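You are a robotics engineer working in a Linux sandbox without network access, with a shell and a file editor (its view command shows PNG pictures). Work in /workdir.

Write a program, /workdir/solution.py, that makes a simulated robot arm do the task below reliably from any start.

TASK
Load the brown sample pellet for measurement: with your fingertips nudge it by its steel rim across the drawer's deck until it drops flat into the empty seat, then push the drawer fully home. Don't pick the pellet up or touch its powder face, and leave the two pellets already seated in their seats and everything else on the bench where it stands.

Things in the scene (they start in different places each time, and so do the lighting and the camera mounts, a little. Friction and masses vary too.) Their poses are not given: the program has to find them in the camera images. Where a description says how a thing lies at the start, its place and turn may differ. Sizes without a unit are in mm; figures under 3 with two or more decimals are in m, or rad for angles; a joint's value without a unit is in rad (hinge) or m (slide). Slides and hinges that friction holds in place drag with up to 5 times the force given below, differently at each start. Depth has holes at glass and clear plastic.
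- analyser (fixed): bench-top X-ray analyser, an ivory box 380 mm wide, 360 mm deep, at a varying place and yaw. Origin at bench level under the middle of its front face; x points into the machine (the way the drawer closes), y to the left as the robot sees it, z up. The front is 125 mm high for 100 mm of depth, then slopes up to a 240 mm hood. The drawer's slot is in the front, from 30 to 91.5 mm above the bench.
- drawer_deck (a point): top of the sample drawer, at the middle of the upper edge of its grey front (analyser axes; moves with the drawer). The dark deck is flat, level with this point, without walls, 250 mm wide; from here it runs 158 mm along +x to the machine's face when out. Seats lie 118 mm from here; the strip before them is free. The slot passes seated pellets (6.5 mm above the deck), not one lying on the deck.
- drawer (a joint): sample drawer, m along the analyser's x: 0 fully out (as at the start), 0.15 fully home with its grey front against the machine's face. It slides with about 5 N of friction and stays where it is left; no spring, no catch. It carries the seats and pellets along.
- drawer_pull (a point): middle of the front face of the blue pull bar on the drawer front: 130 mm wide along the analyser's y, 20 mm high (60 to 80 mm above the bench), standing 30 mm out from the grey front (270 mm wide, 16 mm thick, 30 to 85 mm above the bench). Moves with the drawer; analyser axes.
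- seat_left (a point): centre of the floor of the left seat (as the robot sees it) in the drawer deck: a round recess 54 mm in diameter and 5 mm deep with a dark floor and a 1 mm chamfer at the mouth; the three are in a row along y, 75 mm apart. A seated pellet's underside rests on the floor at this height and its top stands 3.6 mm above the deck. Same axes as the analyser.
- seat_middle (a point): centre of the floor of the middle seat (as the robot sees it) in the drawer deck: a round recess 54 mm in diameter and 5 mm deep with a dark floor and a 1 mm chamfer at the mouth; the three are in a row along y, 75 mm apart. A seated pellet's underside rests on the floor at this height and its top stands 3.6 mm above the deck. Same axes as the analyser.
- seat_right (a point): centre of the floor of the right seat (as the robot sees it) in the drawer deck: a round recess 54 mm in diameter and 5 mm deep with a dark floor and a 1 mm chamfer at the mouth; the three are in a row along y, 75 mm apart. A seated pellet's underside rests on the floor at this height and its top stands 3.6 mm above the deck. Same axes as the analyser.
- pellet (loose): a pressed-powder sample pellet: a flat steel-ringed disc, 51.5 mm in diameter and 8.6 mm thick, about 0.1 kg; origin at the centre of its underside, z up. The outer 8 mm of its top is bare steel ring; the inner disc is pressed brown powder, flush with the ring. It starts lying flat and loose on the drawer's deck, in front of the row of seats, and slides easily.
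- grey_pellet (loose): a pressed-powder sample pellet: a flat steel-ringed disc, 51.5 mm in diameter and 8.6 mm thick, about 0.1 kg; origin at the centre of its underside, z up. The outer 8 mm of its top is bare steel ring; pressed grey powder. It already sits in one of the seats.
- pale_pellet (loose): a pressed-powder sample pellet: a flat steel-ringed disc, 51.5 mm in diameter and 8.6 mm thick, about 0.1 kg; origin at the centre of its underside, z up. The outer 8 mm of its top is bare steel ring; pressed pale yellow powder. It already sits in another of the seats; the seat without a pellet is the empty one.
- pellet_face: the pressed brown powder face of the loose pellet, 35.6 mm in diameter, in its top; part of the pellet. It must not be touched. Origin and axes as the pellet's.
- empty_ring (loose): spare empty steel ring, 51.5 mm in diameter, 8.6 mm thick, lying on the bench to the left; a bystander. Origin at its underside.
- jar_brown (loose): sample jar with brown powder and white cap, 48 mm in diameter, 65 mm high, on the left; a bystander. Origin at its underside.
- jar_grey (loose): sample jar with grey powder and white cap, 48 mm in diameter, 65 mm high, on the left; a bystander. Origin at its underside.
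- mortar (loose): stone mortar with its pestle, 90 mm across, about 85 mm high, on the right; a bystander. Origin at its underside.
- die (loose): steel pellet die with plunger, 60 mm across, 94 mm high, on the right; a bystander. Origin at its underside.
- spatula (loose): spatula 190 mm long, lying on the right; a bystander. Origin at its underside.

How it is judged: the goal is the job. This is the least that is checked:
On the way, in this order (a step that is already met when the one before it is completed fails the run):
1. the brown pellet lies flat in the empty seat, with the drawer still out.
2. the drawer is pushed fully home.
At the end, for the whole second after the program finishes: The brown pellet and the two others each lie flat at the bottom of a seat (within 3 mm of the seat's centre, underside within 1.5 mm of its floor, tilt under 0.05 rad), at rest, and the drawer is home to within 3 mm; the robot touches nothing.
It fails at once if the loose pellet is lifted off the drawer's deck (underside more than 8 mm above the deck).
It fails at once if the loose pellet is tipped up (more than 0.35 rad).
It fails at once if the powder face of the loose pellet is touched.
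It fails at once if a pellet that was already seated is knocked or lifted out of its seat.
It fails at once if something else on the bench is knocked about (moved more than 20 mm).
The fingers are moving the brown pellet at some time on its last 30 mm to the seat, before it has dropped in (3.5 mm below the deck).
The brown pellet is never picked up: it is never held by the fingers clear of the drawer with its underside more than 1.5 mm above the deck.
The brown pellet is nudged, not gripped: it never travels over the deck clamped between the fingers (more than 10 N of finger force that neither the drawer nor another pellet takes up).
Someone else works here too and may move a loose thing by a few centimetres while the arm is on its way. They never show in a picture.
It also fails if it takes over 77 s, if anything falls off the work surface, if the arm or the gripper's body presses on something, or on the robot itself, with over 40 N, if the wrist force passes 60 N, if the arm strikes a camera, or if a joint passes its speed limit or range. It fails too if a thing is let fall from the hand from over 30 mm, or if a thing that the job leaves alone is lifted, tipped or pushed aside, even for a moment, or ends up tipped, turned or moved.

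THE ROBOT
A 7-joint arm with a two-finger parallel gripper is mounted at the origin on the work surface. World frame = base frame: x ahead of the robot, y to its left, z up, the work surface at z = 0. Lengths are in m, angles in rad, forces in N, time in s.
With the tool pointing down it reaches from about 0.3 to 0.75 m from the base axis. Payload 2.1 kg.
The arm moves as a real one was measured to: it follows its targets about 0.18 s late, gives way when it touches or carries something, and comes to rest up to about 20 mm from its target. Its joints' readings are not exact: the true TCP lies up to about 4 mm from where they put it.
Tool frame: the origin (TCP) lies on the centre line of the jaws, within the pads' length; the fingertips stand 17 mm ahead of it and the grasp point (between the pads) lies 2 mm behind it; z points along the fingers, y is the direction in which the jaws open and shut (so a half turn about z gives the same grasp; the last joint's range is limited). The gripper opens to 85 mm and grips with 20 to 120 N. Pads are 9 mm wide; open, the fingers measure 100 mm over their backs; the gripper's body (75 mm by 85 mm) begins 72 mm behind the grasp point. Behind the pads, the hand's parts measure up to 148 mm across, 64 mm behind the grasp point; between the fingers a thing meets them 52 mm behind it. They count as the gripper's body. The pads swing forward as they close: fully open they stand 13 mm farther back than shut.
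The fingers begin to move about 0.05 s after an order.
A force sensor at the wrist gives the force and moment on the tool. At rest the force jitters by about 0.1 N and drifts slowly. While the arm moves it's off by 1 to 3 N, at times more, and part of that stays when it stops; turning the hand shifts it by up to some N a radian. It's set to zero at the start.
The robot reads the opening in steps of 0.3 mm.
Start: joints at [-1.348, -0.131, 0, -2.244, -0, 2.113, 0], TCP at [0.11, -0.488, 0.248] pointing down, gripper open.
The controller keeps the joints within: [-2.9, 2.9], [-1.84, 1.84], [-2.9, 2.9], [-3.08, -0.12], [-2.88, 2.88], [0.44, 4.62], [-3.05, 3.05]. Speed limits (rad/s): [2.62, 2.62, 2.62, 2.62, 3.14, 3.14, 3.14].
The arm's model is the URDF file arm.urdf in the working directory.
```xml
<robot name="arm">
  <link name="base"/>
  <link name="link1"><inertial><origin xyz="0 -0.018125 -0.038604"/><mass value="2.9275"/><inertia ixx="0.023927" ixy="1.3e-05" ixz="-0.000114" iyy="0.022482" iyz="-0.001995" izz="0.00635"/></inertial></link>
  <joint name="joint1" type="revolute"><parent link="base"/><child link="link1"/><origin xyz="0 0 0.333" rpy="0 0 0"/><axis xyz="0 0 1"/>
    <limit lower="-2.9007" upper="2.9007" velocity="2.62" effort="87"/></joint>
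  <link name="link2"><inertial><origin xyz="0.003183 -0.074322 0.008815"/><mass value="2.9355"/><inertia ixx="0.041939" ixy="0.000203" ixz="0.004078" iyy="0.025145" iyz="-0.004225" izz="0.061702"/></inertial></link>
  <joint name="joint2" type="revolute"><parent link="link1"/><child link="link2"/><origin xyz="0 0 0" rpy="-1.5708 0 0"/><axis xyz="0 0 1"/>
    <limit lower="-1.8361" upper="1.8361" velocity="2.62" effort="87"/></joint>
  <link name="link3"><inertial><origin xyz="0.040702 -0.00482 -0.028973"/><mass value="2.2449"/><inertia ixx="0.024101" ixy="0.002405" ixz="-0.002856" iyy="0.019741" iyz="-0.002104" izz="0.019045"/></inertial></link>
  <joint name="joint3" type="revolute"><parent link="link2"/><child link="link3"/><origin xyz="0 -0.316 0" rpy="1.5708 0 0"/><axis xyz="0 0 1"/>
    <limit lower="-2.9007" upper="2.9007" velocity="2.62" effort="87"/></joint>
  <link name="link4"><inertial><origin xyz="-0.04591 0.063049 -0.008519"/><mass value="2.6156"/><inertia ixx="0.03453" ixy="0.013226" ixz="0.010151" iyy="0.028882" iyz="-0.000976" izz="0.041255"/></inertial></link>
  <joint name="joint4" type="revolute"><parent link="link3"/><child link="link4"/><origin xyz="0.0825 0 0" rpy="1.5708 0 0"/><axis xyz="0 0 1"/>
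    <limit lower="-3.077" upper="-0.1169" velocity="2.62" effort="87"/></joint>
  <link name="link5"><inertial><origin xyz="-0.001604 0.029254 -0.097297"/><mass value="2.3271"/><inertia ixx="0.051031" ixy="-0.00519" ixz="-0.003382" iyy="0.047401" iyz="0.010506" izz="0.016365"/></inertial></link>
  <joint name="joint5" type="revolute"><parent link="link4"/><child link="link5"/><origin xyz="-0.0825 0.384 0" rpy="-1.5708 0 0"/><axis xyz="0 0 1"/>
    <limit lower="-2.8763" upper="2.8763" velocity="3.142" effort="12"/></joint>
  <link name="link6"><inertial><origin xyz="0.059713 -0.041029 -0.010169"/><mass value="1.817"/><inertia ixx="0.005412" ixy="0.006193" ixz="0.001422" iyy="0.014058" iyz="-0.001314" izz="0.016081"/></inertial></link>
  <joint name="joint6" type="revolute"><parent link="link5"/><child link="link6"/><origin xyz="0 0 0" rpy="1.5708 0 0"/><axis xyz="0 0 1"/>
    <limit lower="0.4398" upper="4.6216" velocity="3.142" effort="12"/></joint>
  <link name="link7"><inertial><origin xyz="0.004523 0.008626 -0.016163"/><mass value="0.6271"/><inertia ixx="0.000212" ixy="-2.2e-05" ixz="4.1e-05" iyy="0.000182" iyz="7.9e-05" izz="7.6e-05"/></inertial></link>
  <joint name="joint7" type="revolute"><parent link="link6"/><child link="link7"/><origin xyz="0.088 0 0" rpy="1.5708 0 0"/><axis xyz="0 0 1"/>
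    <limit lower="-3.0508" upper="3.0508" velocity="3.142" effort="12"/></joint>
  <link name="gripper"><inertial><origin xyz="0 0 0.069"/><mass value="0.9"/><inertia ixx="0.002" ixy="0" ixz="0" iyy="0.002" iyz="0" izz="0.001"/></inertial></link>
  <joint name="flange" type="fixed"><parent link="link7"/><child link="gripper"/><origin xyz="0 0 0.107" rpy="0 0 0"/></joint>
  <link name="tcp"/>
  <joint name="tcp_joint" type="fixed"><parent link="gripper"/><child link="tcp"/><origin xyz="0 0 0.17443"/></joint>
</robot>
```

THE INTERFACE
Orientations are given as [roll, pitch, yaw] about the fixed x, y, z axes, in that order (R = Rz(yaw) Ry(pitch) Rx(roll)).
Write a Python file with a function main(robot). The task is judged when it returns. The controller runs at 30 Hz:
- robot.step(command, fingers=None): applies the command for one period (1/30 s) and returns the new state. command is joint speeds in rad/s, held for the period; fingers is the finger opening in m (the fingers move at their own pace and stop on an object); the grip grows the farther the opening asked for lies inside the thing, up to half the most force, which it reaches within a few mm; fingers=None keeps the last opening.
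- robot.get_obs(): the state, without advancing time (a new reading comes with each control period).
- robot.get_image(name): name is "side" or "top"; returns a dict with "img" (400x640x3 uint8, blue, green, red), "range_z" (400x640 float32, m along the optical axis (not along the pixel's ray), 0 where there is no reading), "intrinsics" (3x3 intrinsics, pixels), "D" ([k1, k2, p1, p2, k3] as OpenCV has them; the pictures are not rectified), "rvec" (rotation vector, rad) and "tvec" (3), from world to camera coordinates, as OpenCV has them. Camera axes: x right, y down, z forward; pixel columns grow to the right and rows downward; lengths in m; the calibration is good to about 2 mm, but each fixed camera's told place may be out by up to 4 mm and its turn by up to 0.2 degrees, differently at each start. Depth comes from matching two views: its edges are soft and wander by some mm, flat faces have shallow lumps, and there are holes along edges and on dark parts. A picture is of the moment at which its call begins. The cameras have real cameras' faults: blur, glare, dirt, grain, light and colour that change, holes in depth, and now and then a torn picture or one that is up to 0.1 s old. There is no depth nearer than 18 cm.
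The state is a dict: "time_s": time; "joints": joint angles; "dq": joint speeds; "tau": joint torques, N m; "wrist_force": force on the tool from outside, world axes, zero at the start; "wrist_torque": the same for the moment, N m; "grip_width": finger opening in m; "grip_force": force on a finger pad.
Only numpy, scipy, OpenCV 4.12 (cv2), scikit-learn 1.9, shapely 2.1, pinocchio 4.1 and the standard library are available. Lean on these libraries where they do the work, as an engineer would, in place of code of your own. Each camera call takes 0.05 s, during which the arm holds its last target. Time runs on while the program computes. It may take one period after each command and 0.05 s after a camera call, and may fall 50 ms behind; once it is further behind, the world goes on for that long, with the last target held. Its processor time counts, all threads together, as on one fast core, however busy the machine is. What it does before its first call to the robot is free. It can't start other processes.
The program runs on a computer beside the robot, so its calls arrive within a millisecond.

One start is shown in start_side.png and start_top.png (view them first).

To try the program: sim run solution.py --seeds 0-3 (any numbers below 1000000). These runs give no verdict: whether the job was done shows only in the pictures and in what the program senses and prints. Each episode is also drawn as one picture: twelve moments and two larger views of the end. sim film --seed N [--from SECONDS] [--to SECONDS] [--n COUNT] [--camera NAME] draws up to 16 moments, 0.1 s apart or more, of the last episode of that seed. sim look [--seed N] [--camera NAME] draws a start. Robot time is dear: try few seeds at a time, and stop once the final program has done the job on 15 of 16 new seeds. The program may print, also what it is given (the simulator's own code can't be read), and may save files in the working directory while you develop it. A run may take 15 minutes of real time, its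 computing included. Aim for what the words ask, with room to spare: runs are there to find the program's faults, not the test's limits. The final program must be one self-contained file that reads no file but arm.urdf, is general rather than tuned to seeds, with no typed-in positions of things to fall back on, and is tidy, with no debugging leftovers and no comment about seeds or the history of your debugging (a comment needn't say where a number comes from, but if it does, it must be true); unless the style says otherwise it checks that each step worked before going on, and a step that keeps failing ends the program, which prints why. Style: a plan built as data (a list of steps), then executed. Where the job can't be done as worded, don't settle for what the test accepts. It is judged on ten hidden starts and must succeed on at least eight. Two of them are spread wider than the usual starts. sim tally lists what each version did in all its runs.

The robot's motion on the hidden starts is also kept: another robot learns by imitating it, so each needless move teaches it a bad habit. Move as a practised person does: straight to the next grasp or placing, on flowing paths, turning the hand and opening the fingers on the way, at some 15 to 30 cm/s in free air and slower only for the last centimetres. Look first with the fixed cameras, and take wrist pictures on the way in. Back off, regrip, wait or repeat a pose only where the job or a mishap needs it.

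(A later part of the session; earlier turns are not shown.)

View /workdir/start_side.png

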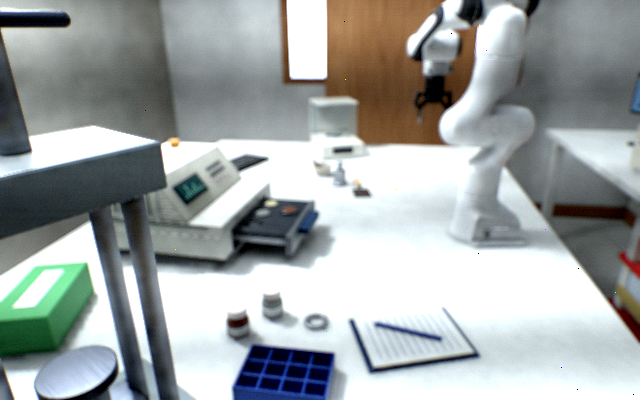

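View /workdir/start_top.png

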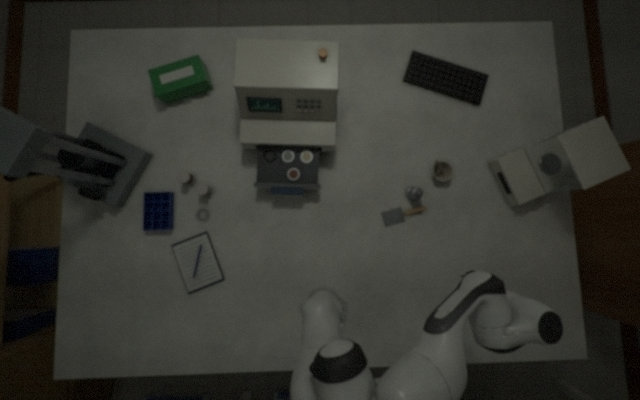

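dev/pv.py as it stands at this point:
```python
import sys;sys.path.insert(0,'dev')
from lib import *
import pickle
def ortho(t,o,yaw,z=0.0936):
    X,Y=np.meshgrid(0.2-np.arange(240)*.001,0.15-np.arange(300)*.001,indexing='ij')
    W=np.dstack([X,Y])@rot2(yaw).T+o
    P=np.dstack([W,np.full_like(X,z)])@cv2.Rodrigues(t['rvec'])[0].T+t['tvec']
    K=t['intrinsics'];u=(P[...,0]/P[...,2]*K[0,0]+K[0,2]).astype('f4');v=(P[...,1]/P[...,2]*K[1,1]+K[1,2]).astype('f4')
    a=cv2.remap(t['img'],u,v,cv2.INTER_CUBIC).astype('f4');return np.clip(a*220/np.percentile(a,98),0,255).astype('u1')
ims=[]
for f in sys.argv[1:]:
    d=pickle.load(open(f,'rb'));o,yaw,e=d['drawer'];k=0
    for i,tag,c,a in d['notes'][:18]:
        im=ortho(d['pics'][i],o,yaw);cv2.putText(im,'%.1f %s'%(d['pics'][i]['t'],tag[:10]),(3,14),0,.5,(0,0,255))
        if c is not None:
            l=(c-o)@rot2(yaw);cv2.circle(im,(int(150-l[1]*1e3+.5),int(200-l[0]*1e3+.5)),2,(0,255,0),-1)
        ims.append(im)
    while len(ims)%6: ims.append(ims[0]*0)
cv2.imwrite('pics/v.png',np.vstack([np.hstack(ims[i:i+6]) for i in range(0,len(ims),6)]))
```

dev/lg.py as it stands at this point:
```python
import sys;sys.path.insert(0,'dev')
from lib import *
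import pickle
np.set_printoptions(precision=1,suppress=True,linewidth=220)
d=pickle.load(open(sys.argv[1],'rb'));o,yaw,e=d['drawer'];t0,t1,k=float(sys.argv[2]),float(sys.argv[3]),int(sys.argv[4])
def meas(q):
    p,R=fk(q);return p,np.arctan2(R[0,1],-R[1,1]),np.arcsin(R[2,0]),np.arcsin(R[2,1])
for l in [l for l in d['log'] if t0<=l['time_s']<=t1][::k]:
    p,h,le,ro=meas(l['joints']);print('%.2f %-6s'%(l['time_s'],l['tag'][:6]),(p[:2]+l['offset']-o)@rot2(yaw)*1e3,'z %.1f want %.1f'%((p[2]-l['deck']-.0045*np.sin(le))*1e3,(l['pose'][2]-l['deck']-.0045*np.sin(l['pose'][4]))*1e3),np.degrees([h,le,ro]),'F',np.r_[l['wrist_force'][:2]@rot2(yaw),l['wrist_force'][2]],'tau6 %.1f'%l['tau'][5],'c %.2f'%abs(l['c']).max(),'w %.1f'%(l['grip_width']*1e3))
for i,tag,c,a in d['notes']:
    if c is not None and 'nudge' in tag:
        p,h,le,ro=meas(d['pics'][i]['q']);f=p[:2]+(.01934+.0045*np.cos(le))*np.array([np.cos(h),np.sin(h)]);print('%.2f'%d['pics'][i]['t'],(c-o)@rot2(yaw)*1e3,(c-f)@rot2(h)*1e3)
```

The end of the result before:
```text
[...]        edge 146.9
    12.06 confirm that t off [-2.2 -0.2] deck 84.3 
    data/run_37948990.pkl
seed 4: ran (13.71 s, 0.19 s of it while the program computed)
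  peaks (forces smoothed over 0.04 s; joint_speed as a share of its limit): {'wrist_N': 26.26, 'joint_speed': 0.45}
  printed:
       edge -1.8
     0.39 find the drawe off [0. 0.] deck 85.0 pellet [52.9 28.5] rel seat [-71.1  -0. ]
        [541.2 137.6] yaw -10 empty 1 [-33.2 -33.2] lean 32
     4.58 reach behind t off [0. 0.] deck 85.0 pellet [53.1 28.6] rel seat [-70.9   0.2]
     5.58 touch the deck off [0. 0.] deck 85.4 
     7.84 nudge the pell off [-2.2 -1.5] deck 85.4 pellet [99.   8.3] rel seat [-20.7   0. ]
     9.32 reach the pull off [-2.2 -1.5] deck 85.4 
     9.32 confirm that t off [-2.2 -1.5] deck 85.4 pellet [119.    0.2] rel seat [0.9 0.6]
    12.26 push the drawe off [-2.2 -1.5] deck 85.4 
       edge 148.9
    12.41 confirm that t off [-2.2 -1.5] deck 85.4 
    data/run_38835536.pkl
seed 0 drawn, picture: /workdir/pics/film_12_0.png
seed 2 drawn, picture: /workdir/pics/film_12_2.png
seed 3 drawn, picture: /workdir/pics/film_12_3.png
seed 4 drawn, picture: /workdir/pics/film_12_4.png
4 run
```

```bash
cd /workdir; python3 dev/pv.py data/run_41094809.pkl data/run_39585990.pkl data/run_37948990.pkl; python3 dev/lg.py data/run_37948990.pkl 4.6 12.1 3;  for f in 41094809 39585990 38835536; do python3 dev/lg.py data/run_$f.pkl 0 0 3; done; sim film --seed 3 --from 4.5 --to 12 --n 12
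```

View /workdir/pics/v.png

View /workdir/pics/film_12_3.png

```text
4.61 touch  [ 16.7 -21.8] z 0.9 want 0.0 [-25.9  32.   -0. ] F [-1.   0.1 -0.4] tau6 1.1 c 0.17 w 33.9
4.71 touch  [ 16.9 -21.9] z -0.3 want -1.2 [-25.9  32.    0. ] F [-1.   0.5 -0.8] tau6 1.0 c 0.06 w 33.9
4.81 nudge  [ 17.2 -21.9] z -0.0 want 0.7 [-25.9  32.1  -0. ] F [-3.9  0.5  3.3] tau6 1.1 c 1.98 w 33.9
4.91 nudge  [ 17.8 -22. ] z 0.7 want 1.6 [-25.9  32.1  -0. ] F [-2.   1.  -1.4] tau6 2.1 c 0.51 w 33.9
5.01 nudge  [ 20.3 -22.9] z 1.8 want 1.6 [-25.9  31.9   0.1] F [-0.7  0.2 -0.7] tau6 2.2 c 0.20 w 33.9
5.11 nudge  [ 23.3 -25.2] z 1.8 want 1.6 [-26.   32.    0.1] F [-0.9 -0.5 -0.8] tau6 2.2 c 0.28 w 33.9
5.21 nudge  [ 27.8 -27.8] z 1.6 want 1.6 [-25.9  32.    0.1] F [-1.8  0.  -1.3] tau6 2.2 c 0.16 w 33.9
5.36 nudge  [ 36.6 -32.3] z 1.4 want 1.6 [-25.9  32.    0.1] F [-0.7  0.2 -0.4] tau6 2.2 c 0.46 w 33.9
5.46 nudge  [ 41.6 -35. ] z 1.2 want 1.6 [-25.9  32.    0.1] F [-1.2  0.3 -0.3] tau6 2.3 c 0.19 w 33.9
5.61 nudge  [ 49.3 -39. ] z 1.5 want 1.6 [-25.9  32.    0.1] F [-0.9  0.1 -0.8] tau6 2.3 c 0.26 w 33.9
5.76 nudge  [ 57.1 -43.2] z 1.4 want 1.6 [-25.9  32.    0. ] F [-0.6  0.2 -0.1] tau6 2.3 c 0.18 w 33.9
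5.91 nudge  [ 65.5 -47.4] z 1.5 want 1.6 [-25.9  32.    0. ] F [-1.9  0.5 -1.1] tau6 2.4 c 0.29 w 33.9
6.01 nudge  [ 70.6 -50. ] z 1.5 want 1.6 [-25.9  32.    0. ] F [-1.5  0.4 -1. ] tau6 2.4 c 0.25 w 33.9
6.16 nudge  [ 76.7 -53.3] z 1.3 want 1.6 [-25.9  32.    0. ] F [-1.3  0.  -0.4] tau6 2.4 c 0.19 w 33.9
6.31 nudge  [ 81.5 -55.8] z 1.6 want 1.6 [-25.9  32.    0.1] F [-1.   0.4 -0.4] tau6 2.4 c 0.15 w 33.9
6.46 nudge  [ 86.  -58.2] z 1.5 want 1.6 [-25.9  32.    0. ] F [-0.9  0.1 -0.4] tau6 2.5 c 0.17 w 33.9
6.56 nudge  [ 89.2 -59.9] z 1.6 want 1.6 [-25.9  32.    0. ] F [-1.2  0.3 -0.2] tau6 2.5 c 0.15 w 33.9
6.66 nudge  [ 91.6 -61.3] z 1.4 want 1.6 [-25.9  32.    0. ] F [-1.1  0.8 -0.6] tau6 2.4 c 0.06 w 33.9
6.76 nudge  [ 93.7 -62.3] z 1.2 want 1.6 [-25.9  32.    0.1] F [-0.7  0.5 -0.8] tau6 2.4 c 0.06 w 33.9
6.86 nudge  [ 95.4 -63.3] z 1.1 want 1.6 [-25.9  32.    0.1] F [-1.5  0.5 -1.2] tau6 2.5 c 0.10 w 33.9
6.96 nudge  [ 97.  -64.2] z 1.2 want 1.6 [-25.9  32.    0.1] F [-1.3  0.4 -0.9] tau6 2.5 c 0.03 w 33.9
7.06 nudge  [ 98.6 -64.8] z 1.5 want 1.6 [-25.9  32.    0.1] F [-0.9 -0.1 -0.6] tau6 2.5 c 0.07 w 33.9
7.16 reach  [ 99.6 -65.3] z 1.5 want 1.8 [-25.9  32.    0.1] F [-0.7 -0.5 -0.8] tau6 2.5 c 0.51 w 33.9
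7.26 reach  [ 99.5 -65.3] z 1.7 want 2.7 [-25.9  31.9   0.1] F [-0.8 -0.2 -1.3] tau6 2.5 c 0.89 w 33.9
7.36 reach  [ 98.1 -65. ] z 2.8 want 4.7 [-25.6  31.6   0.3] F [-1.1 -0.1 -1.6] tau6 2.3 c 0.89 w 33.9
7.46 reach  [ 95.2 -63.5] z 5.3 want 8.0 [-24.9  30.9   0.6] F [-1.   0.  -1.3] tau6 2.2 c 1.20 w 33.9
7.56 reach  [ 90.4 -60.8] z 9.4 want 12.5 [-24.   30.2   1. ] F [ 0.  -0.4 -1.3] tau6 2.2 c 1.40 w 33.9
7.66 reach  [ 82.3 -57.1] z 14.5 want 17.8 [-22.8  29.3   1.3] F [-0.8 -0.4 -1.1] tau6 2.2 c 1.40 w 33.9
7.76 reach  [ 69.8 -52.2] z 20.2 want 23.1 [-21.3  28.3   1.7] F [-0.8 -0.2 -0.8] tau6 2.1 c 1.59 w 33.9
7.86 reach  [ 52.3 -45.6] z 25.6 want 27.1 [-19.6  27.2   1.9] F [-1.  -1.1 -0.5] tau6 2.1 c 1.59 w 33.9
7.96 reach  [ 30.2 -37.5] z 29.5 want 29.1 [-17.5  25.9   2.1] F [-1.2  0.1  0.1] tau6 2.1 c 1.57 w 33.9
8.06 reach  [  5.2 -28.8] z 30.7 want 28.4 [-15.2  24.6   2.2] F [-0.8 -0.4 -0.4] tau6 2.3 c 1.60 w 33.9
8.16 reach  [-19.4 -20.1] z 29.1 want 24.9 [-12.7  23.3   2.1] F [-2.1 -0.2 -0.4] tau6 2.4 c 1.48 w 33.9
8.26 reach  [-41.  -12.7] z 24.5 want 19.0 [-10.   22.    1.9] F [-3.6  1.1 -0.1] tau6 2.4 c 1.39 w 33.9
8.36 reach  [-56.9  -7.1] z 17.5 want 11.6 [-7.4 20.7  1.7] F [-1.8  0.2 -0.3] tau6 2.5 c 1.65 w 33.9
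8.46 reach  [-66.   -3.4] z 9.7 want 3.7 [-4.9 19.4  1.3] F [-2.4  0.3 -0.3] tau6 2.5 c 1.04 w 33.9
8.56 reach  [-69.4  -1.4] z 1.2 want -3.8 [-2.7 18.2  1. ] F [-1.4  0.1 -1.1] tau6 2.6 c 0.86 w 33.9
8.66 reach  [-67.6  -0.7] z -6.6 want -10.1 [-0.9 17.2  0.6] F [-1.8  0.5 -0.7] tau6 2.5 c 0.60 w 33.9
8.86 reach  [-58.9  -0.5] z -17.3 want -17.5 [ 1.4 16.1  0.1] F [-1.3 -0.2 -1.5] tau6 2.5 c 0.62 w 33.9
9.01 push t [-54.2  -0.6] z -19.4 want -18.2 [ 2.1 15.9 -0. ] F [-0.9 -0.4 -1.2] tau6 2.4 c 2.20 w 33.9
9.11 push t [-51.5  -0.5] z -18.4 want -18.2 [ 2.1 16.  -0. ] F [-1.4 -0.2 -0.8] tau6 2.4 c 0.28 w 33.9
9.21 push t [-47.6   0.3] z -18.0 want -18.2 [ 1.9 16.   0. ] F [-2.   0.3 -0.3] tau6 2.4 c 0.13 w 33.9
9.31 push t [-43.3   0. ] z -18.1 want -18.2 [ 1.9 16.1  0. ] F [-2.1 -0.2 -0.4] tau6 2.4 c 0.18 w 33.9
9.41 push t [-42.6   0.1] z -18.7 want -18.2 [ 1.8 15.7 -0.1] F [-9.9 -0.5  6.3] tau6 3.2 c 0.94 w 33.9
9.51 push t [-41.6   0. ] z -18.4 want -18.2 [ 1.8 15.5 -0.2] F [-15.2  -1.3   5.1] tau6 4.8 c 0.81 w 33.9
9.61 push t [-34.2  -0.1] z -18.2 want -18.2 [ 1.7 15.6 -0.1] F [-17.1   0.6   2.4] tau6 5.6 c 0.68 w 33.9
9.71 push t [-17.7  -0.1] z -18.1 want -18.2 [ 1.8 15.8 -0.1] F [-16.8   0.6   0.7] tau6 5.9 c 0.15 w 33.9
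9.81 push t [ 4.  -0.1] z -18.1 want -18.2 [ 1.8 16.1  0. ] F [-14.2   0.8   0.3] tau6 5.6 c 0.39 w 33.9
9.91 push t [23.9 -0.2] z -18.2 want -18.2 [ 1.8 16.3  0. ] F [-13.4   0.9   2.2] tau6 5.2 c 0.47 w 33.9
10.01 push t [39.9 -0.2] z -18.1 want -18.2 [ 1.8 16.3  0. ] F [-14.    0.7   1.2] tau6 5.3 c 0.55 w 33.9
10.11 push t [53.9 -0.2] z -18.0 want -18.2 [ 1.8 16.1  0. ] F [-14.7   0.8   1.2] tau6 5.4 c 0.58 w 33.9
10.21 push t [68.6 -0.2] z -17.9 want -18.2 [ 1.8 16.1  0. ] F [-14.9   0.    1.6] tau6 5.5 c 0.09 w 33.9
10.31 push t [83.1 -0.3] z -17.9 want -18.2 [ 1.8 16.1  0. ] F [-14.2  -0.4   1.2] tau6 5.2 c 0.09 w 33.9
10.41 push t [93.7 -0.3] z -17.9 want -18.2 [ 1.9 16.2  0. ] F [-13.1   0.5   1.3] tau6 5.0 c 0.11 w 33.9
10.51 push t [99.4 -0.4] z -17.9 want -18.2 [ 1.9 16.2  0. ] F [-13.5   0.7   2.4] tau6 5.0 c 0.10 w 33.9
10.61 push t [102.4  -0.4] z -17.8 want -18.2 [ 1.9 16.1  0. ] F [-13.5   0.6   1.5] tau6 5.1 c 0.07 w 33.9
10.71 push t [104.6  -0.4] z -17.8 want -18.2 [ 1.9 16.1  0. ] F [-13.4   0.5   1.6] tau6 5.2 c 0.11 w 33.9
10.81 push t [106.8  -0.4] z -17.8 want -18.2 [ 1.9 16.1  0. ] F [-13.9   0.7   1.9] tau6 5.1 c 0.09 w 33.9
10.91 push t [108.   -0.2] z -17.8 want -18.2 [ 1.9 15.9 -0. ] F [-16.8  -1.7   3.9] tau6 5.5 c 0.17 w 33.9
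11.01 push t [108.1  -0.3] z -17.7 want -18.2 [ 1.9 15.7 -0.1] F [-19.2  -0.7   5.4] tau6 6.0 c 0.15 w 33.9
11.11 push t [108.1  -0.3] z -17.6 want -18.2 [ 1.9 15.5 -0.1] F [-21.7  -1.4   6.5] tau6 6.2 c 0.16 w 33.9
11.21 push t [108.3  -0.2] z -17.6 want -18.2 [ 1.8 15.2 -0.1] F [-24.6  -1.3   8.4] tau6 6.8 c 0.14 w 33.9
11.31 push t [108.   -0.4] z -17.7 want -17.0 [ 1.8 15.  -0.1] F [-20.   -1.    6.7] tau6 5.9 c 1.86 w 33.9
11.41 push t [106.4  -0.3] z -17.7 want -15.3 [ 1.9 15.2 -0. ] F [-0.3  0.2 -0.7] tau6 3.5 c 0.62 w 33.9
11.51 push t [97.8  0.1] z -17.6 want -12.7 [ 2.1 15.5  0.1] F [-0.4  0.5 -1.1] tau6 3.4 c 0.51 w 33.9
11.61 push t [82.5  0.2] z -15.7 want -9.6 [ 2.1 15.4  0. ] F [-1.   0.3 -1.6] tau6 3.8 c 0.47 w 33.9
11.71 push t [67.9 -0.5] z -9.9 want -6.4 [ 2.2 15.8  0.1] F [-1.7  0.4  0. ] tau6 3.4 c 0.22 w 33.9
11.81 push t [53.  -0.4] z -5.3 want -4.0 [ 2.1 15.9  0.1] F [-3.   0.2 -1.3] tau6 3.6 c 0.23 w 33.9
11.91 push t [42.4  0.1] z -3.2 want -3.2 [ 2.1 16.   0.1] F [-2.2 -0.1 -0.7] tau6 3.7 c 1.38 w 33.9
5.28 [ 53.  -41.6] [ 1.2 -0.6]
5.46 [ 61.6 -46.4] [ 0.5 -1.1]
5.64 [ 70.9 -51.1] [ 0.5 -1.3]
5.83 [ 80.9 -55.9] [ 0.6 -1.1]
6.01 [ 88.9 -59.7] [-1.9 -1.1]
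6.19 [ 95.4 -63.3] [-2.9 -1.3]
6.38 [104.6 -68.4] [ 0.4 -1.4]
5.07 [39.5  8.4] [-0.5  0.7]
5.25 [45.1 -0.6] [0.6 1.3]
5.43 [ 49.2 -10.3] [0.9 0.9]
5.62 [ 52.4 -15.9] [-0.6  1. ]
5.80 [ 57.8 -24. ] [1.  0.9]
5.98 [ 61.9 -29.6] [-0.3  1. ]
6.17 [ 66.4 -34.3] [-1.2  1.5]
6.35 [ 74.7 -43.9] [1.6 0.9]
6.53 [ 78.7 -47.7] [-1.   1.1]
6.72 [ 87.6 -55.9] [2.4 0.6]
6.90 [ 93.8 -61.2] [1.7 0.4]
7.08 [ 99.6 -65.1] [ 1.8 -0.1]
7.27 [105.2 -68.4] [1.8 0. ]
6.87 [73.7 44. ] [1.8 1.3]
7.05 [77.2 51.2] [1.4 2.9]
7.23 [83.7 55.3] [2.1 2.2]
7.42 [89.6 60.2] [1.1 2.2]
7.60 [96.7 65.5] [1.6 2.5]
7.78 [102.8  69.2] [0.9 2.6]
6.11 [52.9 28.7] [-1.   0.5]
6.29 [61.8 22.2] [-0.9 -2.3]
6.47 [72.4 16.5] [-1.  -2.8]
6.66 [83.2 13.4] [-1.  -2.5]
6.84 [92.8 10.9] [-1.  -2.4]
7.03 [99.   8.3] [-2.5 -2.5]
picture: /workdir/pics/part_0_3.png
```

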